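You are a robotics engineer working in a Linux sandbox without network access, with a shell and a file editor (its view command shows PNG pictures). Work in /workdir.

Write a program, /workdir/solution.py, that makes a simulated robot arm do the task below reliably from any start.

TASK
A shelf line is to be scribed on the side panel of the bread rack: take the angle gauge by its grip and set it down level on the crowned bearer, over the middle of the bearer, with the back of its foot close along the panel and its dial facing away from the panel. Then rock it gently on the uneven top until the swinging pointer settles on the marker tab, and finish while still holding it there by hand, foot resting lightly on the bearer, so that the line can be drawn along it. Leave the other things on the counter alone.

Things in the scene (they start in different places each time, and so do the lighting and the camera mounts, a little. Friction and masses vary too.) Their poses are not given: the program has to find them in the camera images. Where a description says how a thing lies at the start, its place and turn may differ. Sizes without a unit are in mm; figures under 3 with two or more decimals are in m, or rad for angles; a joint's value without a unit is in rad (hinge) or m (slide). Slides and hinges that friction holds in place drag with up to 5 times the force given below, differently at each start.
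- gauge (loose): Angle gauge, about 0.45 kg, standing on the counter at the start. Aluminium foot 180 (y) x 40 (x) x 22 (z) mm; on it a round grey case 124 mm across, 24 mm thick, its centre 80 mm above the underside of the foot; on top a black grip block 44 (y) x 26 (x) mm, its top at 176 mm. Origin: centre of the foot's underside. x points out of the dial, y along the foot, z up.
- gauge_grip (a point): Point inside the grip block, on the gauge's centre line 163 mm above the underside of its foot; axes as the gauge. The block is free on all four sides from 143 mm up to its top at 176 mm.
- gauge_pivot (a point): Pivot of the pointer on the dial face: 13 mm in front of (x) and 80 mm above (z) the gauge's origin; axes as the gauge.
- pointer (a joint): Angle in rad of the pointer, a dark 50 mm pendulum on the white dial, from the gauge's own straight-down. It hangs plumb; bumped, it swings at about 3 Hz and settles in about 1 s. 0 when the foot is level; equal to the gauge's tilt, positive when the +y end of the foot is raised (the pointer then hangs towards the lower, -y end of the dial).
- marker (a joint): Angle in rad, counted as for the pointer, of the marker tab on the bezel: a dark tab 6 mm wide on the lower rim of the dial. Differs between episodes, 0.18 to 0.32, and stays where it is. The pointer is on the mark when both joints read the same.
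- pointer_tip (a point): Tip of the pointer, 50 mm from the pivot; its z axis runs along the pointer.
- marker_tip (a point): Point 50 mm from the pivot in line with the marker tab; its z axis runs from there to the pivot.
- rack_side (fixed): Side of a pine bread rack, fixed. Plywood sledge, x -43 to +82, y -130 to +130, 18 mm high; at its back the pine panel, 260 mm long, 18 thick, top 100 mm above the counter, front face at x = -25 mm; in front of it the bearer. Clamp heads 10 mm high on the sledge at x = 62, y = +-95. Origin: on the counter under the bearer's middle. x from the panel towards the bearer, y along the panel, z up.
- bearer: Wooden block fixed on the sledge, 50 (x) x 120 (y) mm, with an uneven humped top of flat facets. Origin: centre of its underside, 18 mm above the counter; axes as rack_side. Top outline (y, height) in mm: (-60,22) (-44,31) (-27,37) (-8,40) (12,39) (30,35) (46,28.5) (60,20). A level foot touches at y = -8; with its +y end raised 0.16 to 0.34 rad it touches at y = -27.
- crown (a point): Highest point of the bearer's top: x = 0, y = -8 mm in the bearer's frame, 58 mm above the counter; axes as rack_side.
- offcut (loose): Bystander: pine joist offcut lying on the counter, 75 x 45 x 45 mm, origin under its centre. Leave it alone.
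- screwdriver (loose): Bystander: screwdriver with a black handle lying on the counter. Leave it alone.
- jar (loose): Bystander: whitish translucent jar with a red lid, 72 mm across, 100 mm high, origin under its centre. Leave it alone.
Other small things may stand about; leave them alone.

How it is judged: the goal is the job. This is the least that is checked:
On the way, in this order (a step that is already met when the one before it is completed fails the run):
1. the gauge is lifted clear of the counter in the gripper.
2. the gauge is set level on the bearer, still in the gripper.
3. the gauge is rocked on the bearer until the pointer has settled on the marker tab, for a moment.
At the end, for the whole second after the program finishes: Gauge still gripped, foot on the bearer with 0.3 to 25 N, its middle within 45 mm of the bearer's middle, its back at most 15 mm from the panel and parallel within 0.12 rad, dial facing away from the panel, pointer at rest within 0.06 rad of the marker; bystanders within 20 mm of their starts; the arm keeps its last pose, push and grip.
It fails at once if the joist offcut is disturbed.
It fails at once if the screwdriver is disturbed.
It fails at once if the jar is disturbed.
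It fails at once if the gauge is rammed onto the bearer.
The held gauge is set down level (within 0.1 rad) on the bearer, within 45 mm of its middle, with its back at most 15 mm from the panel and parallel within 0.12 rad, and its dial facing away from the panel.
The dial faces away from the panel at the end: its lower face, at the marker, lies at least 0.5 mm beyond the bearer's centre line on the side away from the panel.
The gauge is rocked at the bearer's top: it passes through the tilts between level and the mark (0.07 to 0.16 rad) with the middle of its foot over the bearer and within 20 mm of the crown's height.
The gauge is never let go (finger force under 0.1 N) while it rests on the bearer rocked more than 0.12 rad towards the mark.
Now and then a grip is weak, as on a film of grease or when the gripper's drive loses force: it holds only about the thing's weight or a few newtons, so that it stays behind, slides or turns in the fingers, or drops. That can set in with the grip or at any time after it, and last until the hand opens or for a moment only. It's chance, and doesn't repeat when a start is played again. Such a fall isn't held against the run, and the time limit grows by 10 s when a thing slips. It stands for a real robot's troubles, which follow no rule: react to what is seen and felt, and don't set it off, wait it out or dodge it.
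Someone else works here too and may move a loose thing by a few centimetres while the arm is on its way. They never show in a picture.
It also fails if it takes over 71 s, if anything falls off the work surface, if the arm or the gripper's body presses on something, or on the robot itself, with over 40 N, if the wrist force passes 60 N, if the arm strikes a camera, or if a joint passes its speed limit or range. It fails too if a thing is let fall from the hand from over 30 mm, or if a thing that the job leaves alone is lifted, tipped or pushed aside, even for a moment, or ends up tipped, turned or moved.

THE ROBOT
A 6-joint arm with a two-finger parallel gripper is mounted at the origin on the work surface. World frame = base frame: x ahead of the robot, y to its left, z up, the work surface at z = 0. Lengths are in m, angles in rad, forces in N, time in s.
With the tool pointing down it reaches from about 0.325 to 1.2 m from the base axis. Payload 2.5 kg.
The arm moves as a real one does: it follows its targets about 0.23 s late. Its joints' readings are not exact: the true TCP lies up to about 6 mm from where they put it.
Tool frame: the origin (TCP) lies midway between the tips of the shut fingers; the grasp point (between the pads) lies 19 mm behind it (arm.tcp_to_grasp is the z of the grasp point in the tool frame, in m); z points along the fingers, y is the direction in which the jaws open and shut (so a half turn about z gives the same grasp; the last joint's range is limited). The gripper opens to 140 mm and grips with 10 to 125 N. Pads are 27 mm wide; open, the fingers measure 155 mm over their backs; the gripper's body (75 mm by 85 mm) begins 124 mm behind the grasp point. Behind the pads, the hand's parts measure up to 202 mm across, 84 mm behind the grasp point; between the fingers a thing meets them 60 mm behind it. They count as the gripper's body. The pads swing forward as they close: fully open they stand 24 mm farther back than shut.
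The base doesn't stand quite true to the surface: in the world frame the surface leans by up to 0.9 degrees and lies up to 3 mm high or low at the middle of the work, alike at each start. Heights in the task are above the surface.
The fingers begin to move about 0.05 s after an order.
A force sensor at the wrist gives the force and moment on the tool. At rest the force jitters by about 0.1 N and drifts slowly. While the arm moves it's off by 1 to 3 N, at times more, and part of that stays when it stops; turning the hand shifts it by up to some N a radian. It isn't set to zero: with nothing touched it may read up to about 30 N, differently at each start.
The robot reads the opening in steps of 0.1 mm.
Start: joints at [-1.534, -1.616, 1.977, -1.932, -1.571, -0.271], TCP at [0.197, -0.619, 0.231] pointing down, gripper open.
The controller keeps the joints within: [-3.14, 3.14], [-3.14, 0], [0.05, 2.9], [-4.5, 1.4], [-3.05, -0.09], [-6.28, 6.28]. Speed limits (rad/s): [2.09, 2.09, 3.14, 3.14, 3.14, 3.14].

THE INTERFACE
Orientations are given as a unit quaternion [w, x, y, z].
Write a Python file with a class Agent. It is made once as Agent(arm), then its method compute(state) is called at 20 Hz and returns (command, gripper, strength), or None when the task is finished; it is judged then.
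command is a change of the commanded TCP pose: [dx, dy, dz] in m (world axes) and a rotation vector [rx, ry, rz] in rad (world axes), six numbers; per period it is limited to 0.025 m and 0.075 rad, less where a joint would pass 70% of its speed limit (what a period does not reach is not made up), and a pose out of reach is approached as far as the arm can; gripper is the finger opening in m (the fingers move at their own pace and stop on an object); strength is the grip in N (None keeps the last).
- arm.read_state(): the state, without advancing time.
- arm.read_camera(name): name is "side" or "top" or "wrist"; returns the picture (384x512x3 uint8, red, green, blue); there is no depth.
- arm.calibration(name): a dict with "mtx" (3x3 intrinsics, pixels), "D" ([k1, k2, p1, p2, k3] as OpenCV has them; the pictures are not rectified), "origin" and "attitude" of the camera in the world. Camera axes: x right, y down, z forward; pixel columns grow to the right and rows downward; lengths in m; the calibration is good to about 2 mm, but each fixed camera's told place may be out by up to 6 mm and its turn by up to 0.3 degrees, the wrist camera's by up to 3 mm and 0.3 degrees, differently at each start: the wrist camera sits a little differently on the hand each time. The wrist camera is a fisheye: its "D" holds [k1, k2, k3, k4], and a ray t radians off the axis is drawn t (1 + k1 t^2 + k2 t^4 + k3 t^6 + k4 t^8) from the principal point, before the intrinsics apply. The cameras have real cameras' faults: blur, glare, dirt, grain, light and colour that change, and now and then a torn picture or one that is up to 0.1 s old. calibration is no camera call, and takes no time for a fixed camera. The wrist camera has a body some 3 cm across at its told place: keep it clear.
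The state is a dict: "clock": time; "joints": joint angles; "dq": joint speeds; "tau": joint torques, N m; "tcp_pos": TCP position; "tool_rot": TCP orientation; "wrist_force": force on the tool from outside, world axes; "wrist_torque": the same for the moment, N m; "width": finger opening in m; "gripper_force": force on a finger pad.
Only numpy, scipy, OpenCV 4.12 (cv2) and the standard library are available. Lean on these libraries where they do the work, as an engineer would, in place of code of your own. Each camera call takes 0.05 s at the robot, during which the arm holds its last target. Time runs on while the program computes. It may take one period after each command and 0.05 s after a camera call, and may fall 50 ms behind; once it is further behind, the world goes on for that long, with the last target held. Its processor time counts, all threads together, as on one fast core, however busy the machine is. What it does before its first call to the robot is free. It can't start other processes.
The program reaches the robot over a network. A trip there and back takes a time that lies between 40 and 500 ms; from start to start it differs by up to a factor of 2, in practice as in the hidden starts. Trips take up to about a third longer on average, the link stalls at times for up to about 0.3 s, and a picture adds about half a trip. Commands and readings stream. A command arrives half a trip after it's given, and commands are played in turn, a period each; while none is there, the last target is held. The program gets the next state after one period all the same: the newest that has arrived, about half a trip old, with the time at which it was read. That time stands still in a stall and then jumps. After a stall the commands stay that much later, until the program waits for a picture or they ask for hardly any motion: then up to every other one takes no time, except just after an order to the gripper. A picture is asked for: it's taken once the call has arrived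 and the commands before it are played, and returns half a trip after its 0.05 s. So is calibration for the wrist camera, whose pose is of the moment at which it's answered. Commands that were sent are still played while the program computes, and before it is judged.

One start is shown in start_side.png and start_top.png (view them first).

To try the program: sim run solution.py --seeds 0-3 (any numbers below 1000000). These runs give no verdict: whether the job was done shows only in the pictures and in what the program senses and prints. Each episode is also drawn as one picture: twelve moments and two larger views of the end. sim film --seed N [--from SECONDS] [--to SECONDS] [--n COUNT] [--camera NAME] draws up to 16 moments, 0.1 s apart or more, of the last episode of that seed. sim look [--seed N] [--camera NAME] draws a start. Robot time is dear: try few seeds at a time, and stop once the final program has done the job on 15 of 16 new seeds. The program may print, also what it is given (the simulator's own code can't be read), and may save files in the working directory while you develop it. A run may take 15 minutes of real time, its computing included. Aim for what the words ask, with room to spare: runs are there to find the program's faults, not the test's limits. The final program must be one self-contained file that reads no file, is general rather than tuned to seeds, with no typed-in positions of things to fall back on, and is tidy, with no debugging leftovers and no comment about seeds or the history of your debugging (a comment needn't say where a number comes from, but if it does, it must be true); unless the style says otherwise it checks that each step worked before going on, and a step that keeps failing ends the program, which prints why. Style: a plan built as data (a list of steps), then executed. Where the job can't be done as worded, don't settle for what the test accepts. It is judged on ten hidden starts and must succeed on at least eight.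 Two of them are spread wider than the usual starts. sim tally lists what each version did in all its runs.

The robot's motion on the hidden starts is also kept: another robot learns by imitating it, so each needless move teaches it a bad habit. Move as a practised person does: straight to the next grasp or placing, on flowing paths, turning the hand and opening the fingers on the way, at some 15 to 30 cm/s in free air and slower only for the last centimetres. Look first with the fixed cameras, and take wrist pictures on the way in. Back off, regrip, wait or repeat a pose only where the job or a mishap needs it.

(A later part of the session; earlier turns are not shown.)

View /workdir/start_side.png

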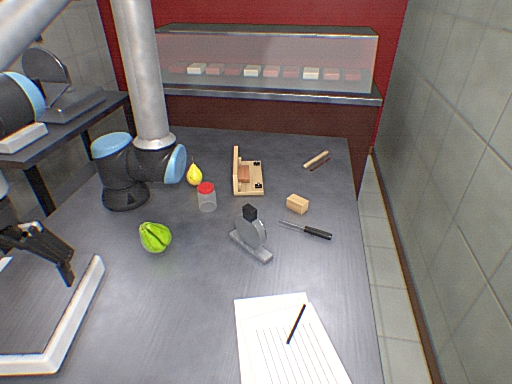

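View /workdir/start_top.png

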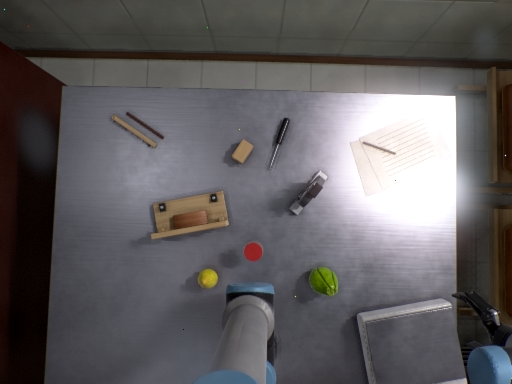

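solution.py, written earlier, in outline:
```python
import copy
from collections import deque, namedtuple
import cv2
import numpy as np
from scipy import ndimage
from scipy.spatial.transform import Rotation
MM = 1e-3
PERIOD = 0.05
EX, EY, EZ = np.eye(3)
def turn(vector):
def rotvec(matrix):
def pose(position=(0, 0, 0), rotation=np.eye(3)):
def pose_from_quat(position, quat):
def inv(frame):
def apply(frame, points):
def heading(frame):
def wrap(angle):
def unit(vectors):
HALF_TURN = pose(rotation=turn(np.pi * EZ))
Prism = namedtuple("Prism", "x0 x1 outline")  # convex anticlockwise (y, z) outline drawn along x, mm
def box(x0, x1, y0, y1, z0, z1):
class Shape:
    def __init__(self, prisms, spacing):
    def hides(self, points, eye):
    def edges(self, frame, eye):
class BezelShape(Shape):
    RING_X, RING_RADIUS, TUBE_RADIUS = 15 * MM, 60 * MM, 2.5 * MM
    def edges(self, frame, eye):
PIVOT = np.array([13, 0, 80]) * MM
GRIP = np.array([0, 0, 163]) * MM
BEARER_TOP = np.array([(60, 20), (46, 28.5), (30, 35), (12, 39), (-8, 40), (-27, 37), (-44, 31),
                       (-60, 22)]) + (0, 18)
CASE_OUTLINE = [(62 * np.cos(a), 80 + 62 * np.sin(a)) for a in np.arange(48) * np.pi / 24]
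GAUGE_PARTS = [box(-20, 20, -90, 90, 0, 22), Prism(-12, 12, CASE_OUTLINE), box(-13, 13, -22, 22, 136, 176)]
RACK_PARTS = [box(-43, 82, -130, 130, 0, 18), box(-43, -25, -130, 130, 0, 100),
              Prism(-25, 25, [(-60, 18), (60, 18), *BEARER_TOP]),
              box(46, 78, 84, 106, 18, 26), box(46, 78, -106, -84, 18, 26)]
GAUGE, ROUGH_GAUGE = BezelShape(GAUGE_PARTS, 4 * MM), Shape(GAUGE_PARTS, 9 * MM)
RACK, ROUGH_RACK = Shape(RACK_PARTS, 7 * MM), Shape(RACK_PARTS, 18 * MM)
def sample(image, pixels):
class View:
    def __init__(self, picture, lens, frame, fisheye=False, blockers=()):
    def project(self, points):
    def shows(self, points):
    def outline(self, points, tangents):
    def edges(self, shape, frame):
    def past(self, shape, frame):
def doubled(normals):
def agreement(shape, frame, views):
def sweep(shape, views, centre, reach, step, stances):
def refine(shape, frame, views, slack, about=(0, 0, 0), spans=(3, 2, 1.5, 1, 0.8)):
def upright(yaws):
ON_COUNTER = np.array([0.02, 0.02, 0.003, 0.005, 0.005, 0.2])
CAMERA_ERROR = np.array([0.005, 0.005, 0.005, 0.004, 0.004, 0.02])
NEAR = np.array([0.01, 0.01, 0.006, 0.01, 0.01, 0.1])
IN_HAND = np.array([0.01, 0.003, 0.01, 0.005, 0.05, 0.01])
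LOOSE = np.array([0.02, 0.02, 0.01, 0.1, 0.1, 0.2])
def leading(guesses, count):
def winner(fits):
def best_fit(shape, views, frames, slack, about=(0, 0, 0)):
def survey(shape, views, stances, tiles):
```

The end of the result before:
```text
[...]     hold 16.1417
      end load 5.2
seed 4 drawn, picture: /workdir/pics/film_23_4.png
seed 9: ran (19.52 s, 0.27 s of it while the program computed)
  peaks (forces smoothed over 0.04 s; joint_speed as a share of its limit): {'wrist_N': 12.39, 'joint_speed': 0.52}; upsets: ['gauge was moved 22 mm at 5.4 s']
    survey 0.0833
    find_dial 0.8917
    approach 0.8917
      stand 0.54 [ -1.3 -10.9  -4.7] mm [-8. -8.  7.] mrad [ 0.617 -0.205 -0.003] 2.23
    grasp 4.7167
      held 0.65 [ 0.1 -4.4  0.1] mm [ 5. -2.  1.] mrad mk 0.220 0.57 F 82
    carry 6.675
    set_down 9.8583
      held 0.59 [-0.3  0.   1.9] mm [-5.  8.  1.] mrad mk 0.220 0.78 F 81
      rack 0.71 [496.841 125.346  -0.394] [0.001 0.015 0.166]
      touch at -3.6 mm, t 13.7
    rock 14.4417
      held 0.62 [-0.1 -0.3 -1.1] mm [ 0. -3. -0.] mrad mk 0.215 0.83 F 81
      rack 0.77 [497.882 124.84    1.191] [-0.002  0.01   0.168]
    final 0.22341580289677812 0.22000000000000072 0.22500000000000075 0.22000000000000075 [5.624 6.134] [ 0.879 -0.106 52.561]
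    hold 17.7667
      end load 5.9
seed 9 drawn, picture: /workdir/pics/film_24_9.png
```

```bash
cd /workdir; cat > vw.py <<'E'
import sys,pickle
from solution import *
O=[]
for s in sys.argv[1:]:
    s,*k=s.split(':')
    for i,w in enumerate(pickle.load(open('d/r%s.pkl'%s,'rb'))['views']):
        if k and str(i) not in k[0].split(','): continue
        T=pose_from_quat(w['st']['tcp_pos'],w['st']['tool_rot']);v=View(w['im'],w['lens'],w['frame'],True,[(hand_shape(w['st']['width']),T)])
        o=w['im'].copy()
        if 'g' in w:
            for p in v.edges(ROUGH_GAUGE,w['g'])[1]: o[int(p[1]+.5),int(p[0]+.5)]=(0,255,0)
        cv2.putText(o,'%s:%d t=%.1f'%(s,i,w['st']['clock']),(5,20),0,.6,(255,255,0),2);O.append(o)
while len(O)%4:O.append(O[0]*0)
cv2.imwrite('v.png',np.vstack([np.hstack(O[i:i+4]) for i in range(0,len(O),4)])[...,::-1])
E
python3 vw.py 0 4 9
```

View /workdir/v.png

View /workdir/pics/film_24_9.png

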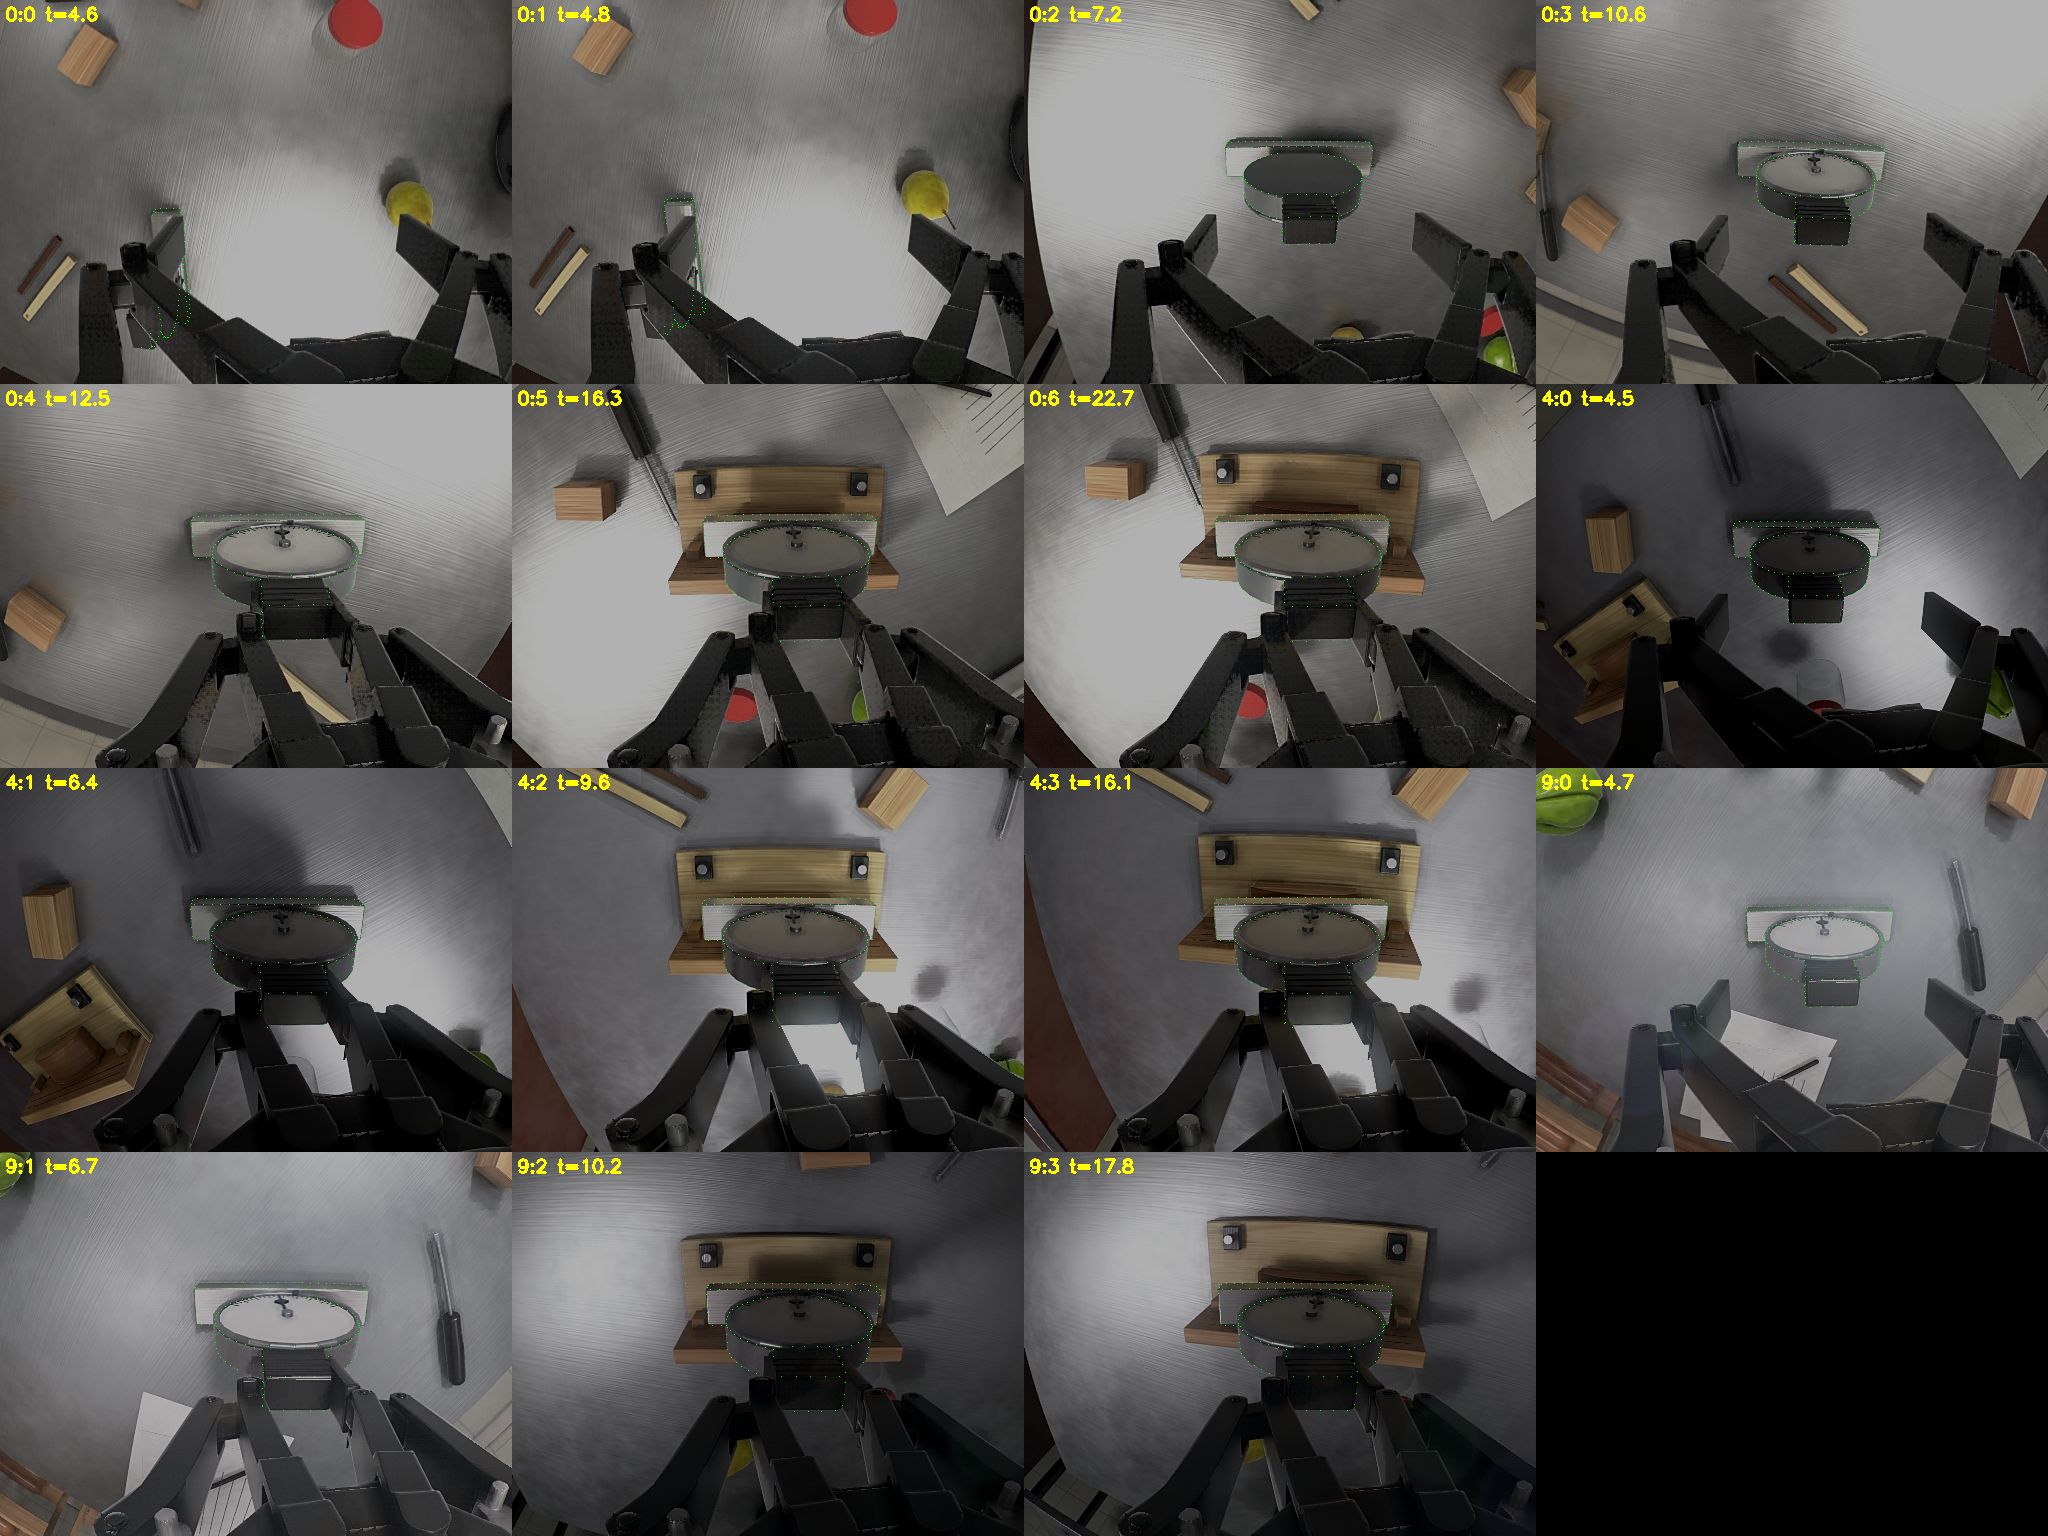

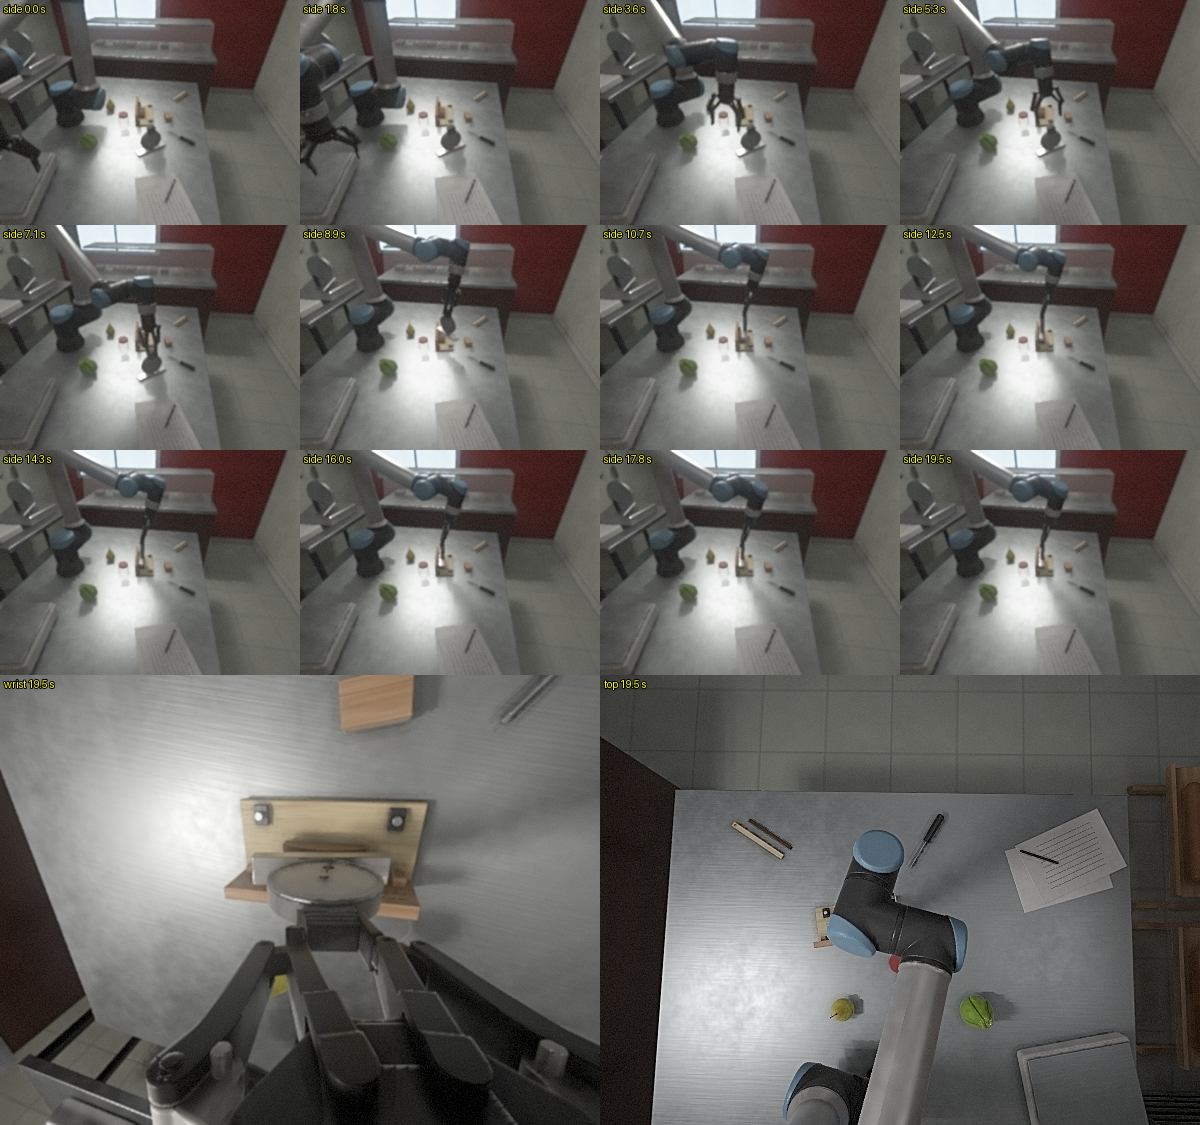

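```bash
cd /workdir; cat > mk.py <<'E'
import sys,pickle
from solution import *
O=[]
for s in sys.argv[1:]:
    W=pickle.load(open('d/r%s.pkl'%s,'rb'))['views']
    H=[w for w in W if w.get('kind')=='held']; S=[w for w in W if w.get('kind')=='stand']
    for w in ([S[-1]]+H[-3:]+H*3)[:4]:
        v=View(w['im'],w['lens'],w['frame'],True);g=w['g']
        if w['kind']=='stand': g=refine(GAUGE,g,[v],NEAR,spans=(1.5,1,.8))
        c=v.project(apply(g,[.014,-.008,.04]));k=9;sz=(500,250)
        M=np.array([[k,0,sz[0]/2-c[0]*k],[0,k,sz[1]/2-c[1]*k]],float);o=cv2.warpAffine(w['im'],M,sz,flags=cv2.INTER_CUBIC)
        o=(255*(o/o.max())**.6).astype(np.uint8);sig=marker_signal(v,g);a,h=strongest(sig,.1,.4)
        P=v.project(apply(g,np.c_[17+0*DIAL_ANGLES,-58*np.sin(DIAL_ANGLES),80-58*np.cos(DIAL_ANGLES)]*MM))*k+M[:,2]
        cv2.polylines(o,[np.c_[P[:,0],220-40*sig].astype(np.int32)],False,(255,255,0))
        cv2.circle(o,tuple(P[np.abs(DIAL_ANGLES-a).argmin()].astype(int)),2,(255,0,0),-1)
        cv2.putText(o,'%s %.3f %.2f'%(s,a,h),(5,20),0,.6,(0,255,0),2);O.append(o)
cv2.imwrite('v.png',np.vstack([np.hstack(O[i:i+4]) for i in range(0,len(O),4)])[...,::-1])
E
python3 mk.py 0 4 9; sim film --seed 9 --from 4.6 --to 7.0 --n 12 --camera wrist; python3 -c "
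import pickle,numpy as np
L=pickle.load(open('d/r9.pkl','rb'))['states']
for st,T,f,t in L[::4]: print('%.2f'%st['clock'],(st['tcp_pos']*1e3).round(1),st['wrist_force'].round(1),'%.1f %.2f w%.0f'%(f,t,st['width']*1e3))"
```

View /workdir/v.png

```text
picture: /workdir/pics/part_0_9.png
0.08 [ 196.9 -619.5  231.2] [ -8.2  -5.5 -11.6] nan 0.00 w140
1.07 [ 196.9 -619.5  231.2] [ -8.3  -5.5 -11.6] nan 0.00 w140
1.27 [ 197.3 -619.1  231.2] [ -8.9  -5.8 -11.9] nan 0.00 w130
1.46 [ 203.6 -612.4  230.7] [ -8.8  -5.6 -12.1] nan 0.00 w130
1.65 [ 222.3 -592.9  229.5] [ -9.3  -6.5 -11.3] nan 0.00 w130
1.87 [ 251.1 -562.6  227.5] [ -7.8  -5.5 -11.5] nan 0.00 w130
2.07 [ 278.5 -533.5  225.6] [ -7.7  -4.4 -12.6] nan 0.00 w130
2.26 [ 305.5 -504.8  223.7] [ -8.1  -4.5 -11.5] nan 0.00 w130
2.46 [ 333.9 -474.5  221.7] [ -8.8  -3.9 -11.2] nan 0.00 w130
2.66 [ 362.4 -444.2  219.7] [ -8.2  -4.2 -11.2] nan 0.00 w130
2.87 [ 392.1 -412.5  217.6] [ -8.9  -3.5 -11.5] nan 0.00 w130
3.06 [ 419.4 -383.4  215.7] [ -9.7  -4.5 -12.1] nan 0.00 w130
3.25 [ 446.7 -354.4  213.8] [ -9.7  -4.  -12.4] nan 0.00 w130
3.45 [ 475.2 -324.   211.8] [-11.2  -4.  -12.9] nan 0.00 w130
3.66 [ 504.9 -292.3  209.7] [-10.6  -3.7 -12. ] nan 0.00 w130
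3.84 [ 531.  -264.5  207.8] [-11.1  -4.5 -11.9] nan 0.00 w130
4.04 [ 559.4 -234.2  205.8] [-11.   -4.1 -12.9] nan 0.00 w130
4.27 [ 584.5 -206.8  204.1] [-10.4  -4.3 -12.6] nan 0.00 w130
4.80 [ 595.4 -194.7  203.5] [-10.9  -5.6 -11.9] nan 0.00 w130
5.01 [ 595.5 -194.5  203.4] [-11.1  -5.5 -11.8] nan 0.00 w130
5.21 [ 599.  -193.5  200.1] [-11.3  -5.3 -11.3] nan 0.00 w130
5.42 [ 607.8 -195.1  184.6] [-10.4  -4.8 -11.6] nan 0.00 w130
5.62 [ 615.6 -202.2  160.9] [-10.8  -5.5 -12.4] nan 0.00 w130
5.79 [ 619.3 -206.7  147.3] [-10.5  -5.6 -12.7] nan 0.00 w130
6.01 [ 620.8 -208.4  142.4] [-10.9  -5.1 -12.6] nan 0.00 w128
6.20 [ 621.1 -208.9  141.7] [-12.2  -6.7 -11.7] nan 0.00 w81
6.72 [ 621.6 -209.1  142. ] [-10.3  -5.6  -7.6] nan 0.00 w42
6.93 [ 621.6 -209.1  142. ] [-10.1  -5.5  -7.8] nan 0.00 w42
7.14 [ 620.6 -208.4  143.7] [-11.   -5.4 -19.3] nan 0.00 w42
7.33 [ 620.6 -208.5  162. ] [-11.1  -5.7 -18.7] nan 0.00 w42
7.53 [ 621.4 -208.7  204.3] [-11.1  -6.1 -18.1] nan 0.00 w42
7.74 [ 619.4 -201.8  246. ] [-10.6  -6.6 -16.1] nan 0.00 w42
7.93 [ 611.5 -176.8  263.2] [-10.5  -5.3 -17.2] nan 0.00 w42
8.13 [ 600.  -140.   267.6] [-10.5  -4.5 -17.8] nan 0.00 w42
8.33 [ 587.8 -100.6  268.7] [-10.2  -4.6 -17.6] nan 0.00 w42
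8.53 [575.4 -60.9 269.3] [-11.1  -4.6 -16.9] nan 0.00 w42
8.74 [562.4 -19.4 269.7] [-10.5  -3.5 -17.3] nan 0.00 w42
8.94 [549.8  20.5 270.1] [ -9.8  -3.5 -18.4] nan 0.00 w42
9.14 [537.1  60.5 270.4] [ -9.7  -3.4 -17.4] nan 0.00 w42
9.34 [525.4  97.1 269.2] [ -9.8  -3.4 -17.4] nan 0.00 w42
9.53 [519.1 116.8 255.4] [ -9.3  -3.7 -17.2] nan 0.00 w42
9.71 [517.  122.4 235.2] [ -9.   -4.2 -18.3] nan 0.00 w42
10.22 [516.3 124.3 219.7] [ -9.1  -3.9 -17.9] -0.0 0.00 w42
10.43 [516.3 124.3 219.5] [ -8.9  -4.1 -17.9] -0.0 0.00 w42
10.62 [515.7 124.2 219.2] [ -8.7  -4.1 -18. ] -0.1 0.00 w42
10.81 [511.9 124.1 217.2] [ -8.6  -3.8 -17.6] 0.2 0.00 w42
11.03 [503.2 123.7 212.3] [ -9.   -4.1 -18.2] -0.5 0.00 w42
11.22 [498.8 123.5 208.5] [ -9.   -4.2 -17.9] -0.3 0.00 w42
11.43 [497.5 123.4 206.6] [ -9.   -4.1 -17.5] 0.1 0.00 w42
11.63 [497.3 123.4 205.8] [ -9.   -4.4 -17.7] -0.1 0.00 w42
11.83 [497.2 123.4 205.1] [ -9.   -4.1 -17.6] -0.0 0.00 w42
12.03 [497.2 123.4 204.4] [ -9.   -4.6 -17.8] -0.1 0.00 w42
12.22 [497.2 123.4 203.8] [ -8.8  -4.4 -17.8] -0.0 0.00 w42
12.43 [497.2 123.4 203.1] [ -8.9  -4.2 -17.6] 0.1 0.00 w42
12.62 [497.2 123.4 202.5] [ -8.8  -4.1 -17.7] 0.1 0.00 w42
12.83 [497.2 123.4 201.8] [ -9.1  -4.5 -17.7] -0.0 0.00 w42
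13.03 [497.2 123.4 201.1] [ -8.9  -4.4 -17.6] 0.0 0.00 w42
13.21 [497.2 123.4 200.5] [ -9.1  -4.8 -17.6] -0.0 0.00 w42
13.43 [497.2 123.4 199.7] [ -9.3  -4.5 -17.7] -0.2 0.00 w42
13.62 [497.2 123.4 199.1] [ -9.2  -4.4 -17.8] -0.1 0.00 w42
13.83 [497.4 123.4 198.7] [-10.7  -3.8  -8.3] 9.5 0.00 w42
14.03 [497.7 123.4 198.6] [-12.4  -3.2   0.2] 18.0 0.00 w42
14.23 [497.5 123.4 198.7] [-11.   -3.9  -8.7] 9.0 0.00 w42
14.44 [497.4 123.4 198.8] [-10.2  -4.1 -11.4] 6.3 0.00 w42
14.63 [497.4 123.4 198.8] [ -9.9  -4.1 -12.6] 5.1 0.01 w42
14.82 [497.4 123.4 198.8] [-10.   -3.8 -13.1] 4.6 0.04 w42
15.03 [497.6 122.1 198.9] [ -9.8  -3.3 -12.2] 5.5 0.07 w42
15.23 [498.2 118.8 199. ] [-10.4  -3.3 -10.2] 7.5 0.10 w42
15.44 [499.  114.4 199.1] [-10.5  -3.   -8.1] 9.6 0.14 w42
15.64 [499.9 109.9 199.1] [-10.6  -3.6  -5. ] 12.7 0.17 w42
15.82 [500.6 105.8 198.9] [-11.1  -3.5  -2. ] 15.7 0.20 w42
16.04 [501.5 101.  198.8] [-11.7  -3.8  -1.3] 16.4 0.22 w42
16.23 [502.2  96.9 198.8] [-11.2  -3.4  -1.2] 16.6 0.22 w42
16.42 [502.7  94.  198.9] [-11.   -3.6  -1.9] 15.8 0.22 w42
16.64 [502.9  92.8 198.9] [-10.3  -4.8  -5.7] 12.0 0.22 w42
16.84 [502.9  92.6 198.9] [-9.8 -4.9 -7.7] 10.0 0.22 w42
17.03 [502.8  92.6 198.9] [-9.4 -4.9 -9.4] 8.3 0.22 w42
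17.22 [502.8  92.6 199. ] [ -9.3  -5.  -10.4] 7.3 0.22 w42
17.44 [502.8  92.6 199. ] [ -9.1  -5.  -11.2] 6.6 0.22 w42
17.93 [502.7  92.6 199. ] [ -9.   -5.  -11.7] 6.0 0.22 w42
```

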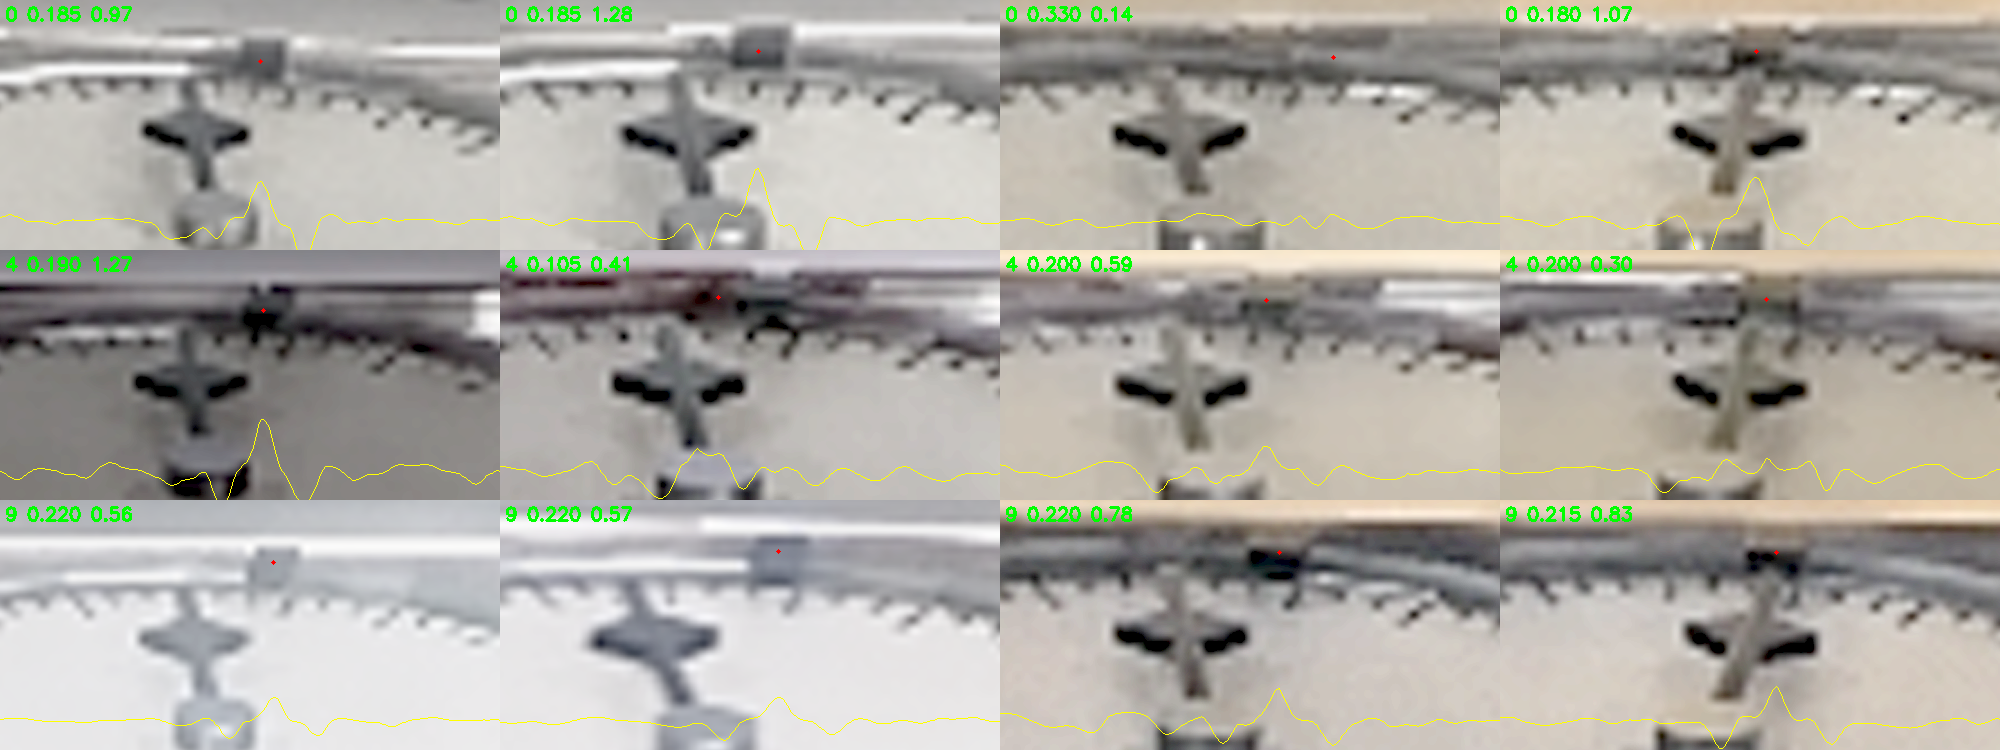

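View /workdir/pics/part_0_9.png

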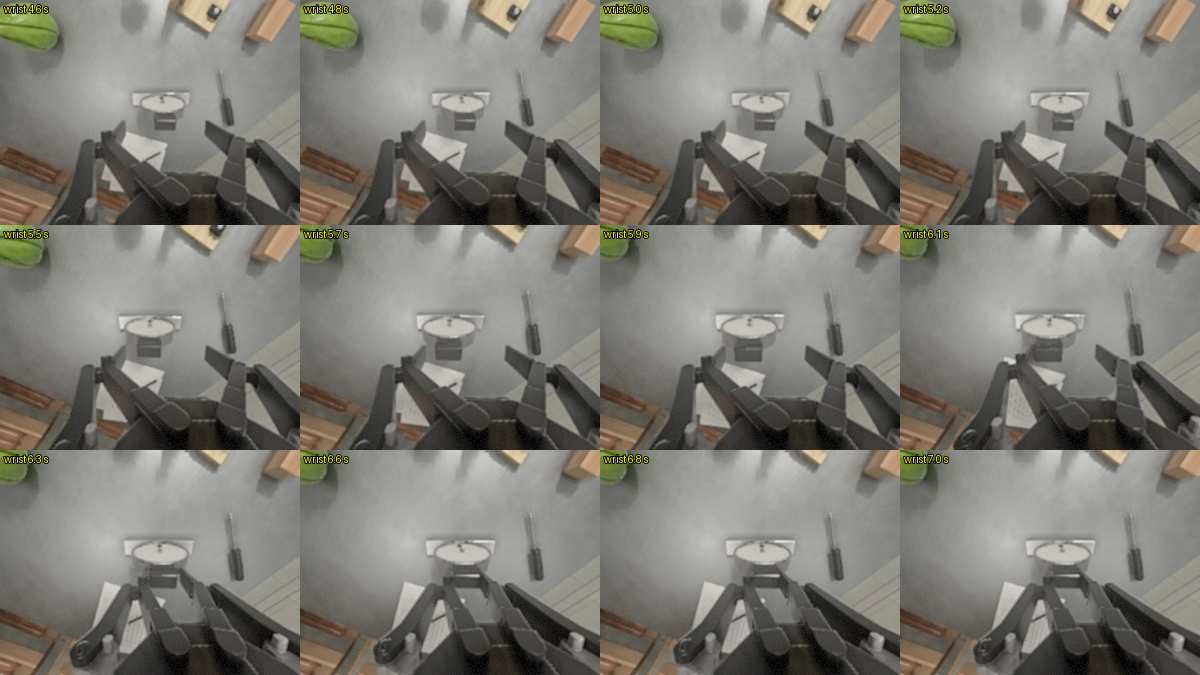

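```bash
cd /workdir; cat > ld.py <<'E'
import sys,pickle
from solution import *
np.set_printoptions(precision=1,suppress=True,linewidth=220)
for s in sys.argv[1:]:
    D=pickle.load(open('d/r%s.pkl'%s,'rb'));L=D['states']
    R=[w for w in D['views'] if 'r' in w]
    if not R: continue
    r=R[0]['r']
    i0=next(i for i,l in enumerate(L) if l[3]>0);T0=L[i0-1][1]
    print(s,'F',np.array([l[2] for l in L[i0-16::4]]))
    print('   lift',np.array([(l[1][2,3]-(r@rolled(l[3])@inv(r)@T0)[2,3])*1e3 for l in L[i0::4]]), 'cam y %.1f'%((inv(pose_from_quat(R[-1]['st']['tcp_pos'],R[-1]['st']['tool_rot']))@R[-1]['frame'])[1,3]*1e3+22.96))
E
python3 ld.py 0 4 9
```

```text
0 F [-0.1  2.9 11.4  8.8  5.7  4.5  4.   4.6  5.9  7.5  8.6  9.8  8.6  7.6  7.   6.1  5.7]
   lift [ 0.  -0.  -0.  -0.1 -0.1 -0.1 -0.  -0.   0.   0.1  0.1  0.1  0.1] cam y -0.7
4 F [ 0.2  6.3 13.7  9.5  6.1  5.1  4.6  4.5  4.9  6.1  6.9  7.3  6.2  5.5  4.8  4.8  5.1]
   lift [ 0.   0.  -0.  -0.  -0.1 -0.1 -0.1 -0.1 -0.  -0.  -0.1 -0.1 -0.1] cam y 0.1
9 F [-0.1  9.5 18.   9.   6.3  5.1  4.6  5.5  7.5  9.6 12.7 15.7 16.4 16.6 15.8 12.  10.   8.3  7.3  6.6  6. ]
   lift [ 0.   0.  -0.  -0.  -0.  -0.   0.1  0.2  0.3  0.4  0.6  0.7  0.8  0.8  0.9  0.9  0.9] cam y -4.4
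```

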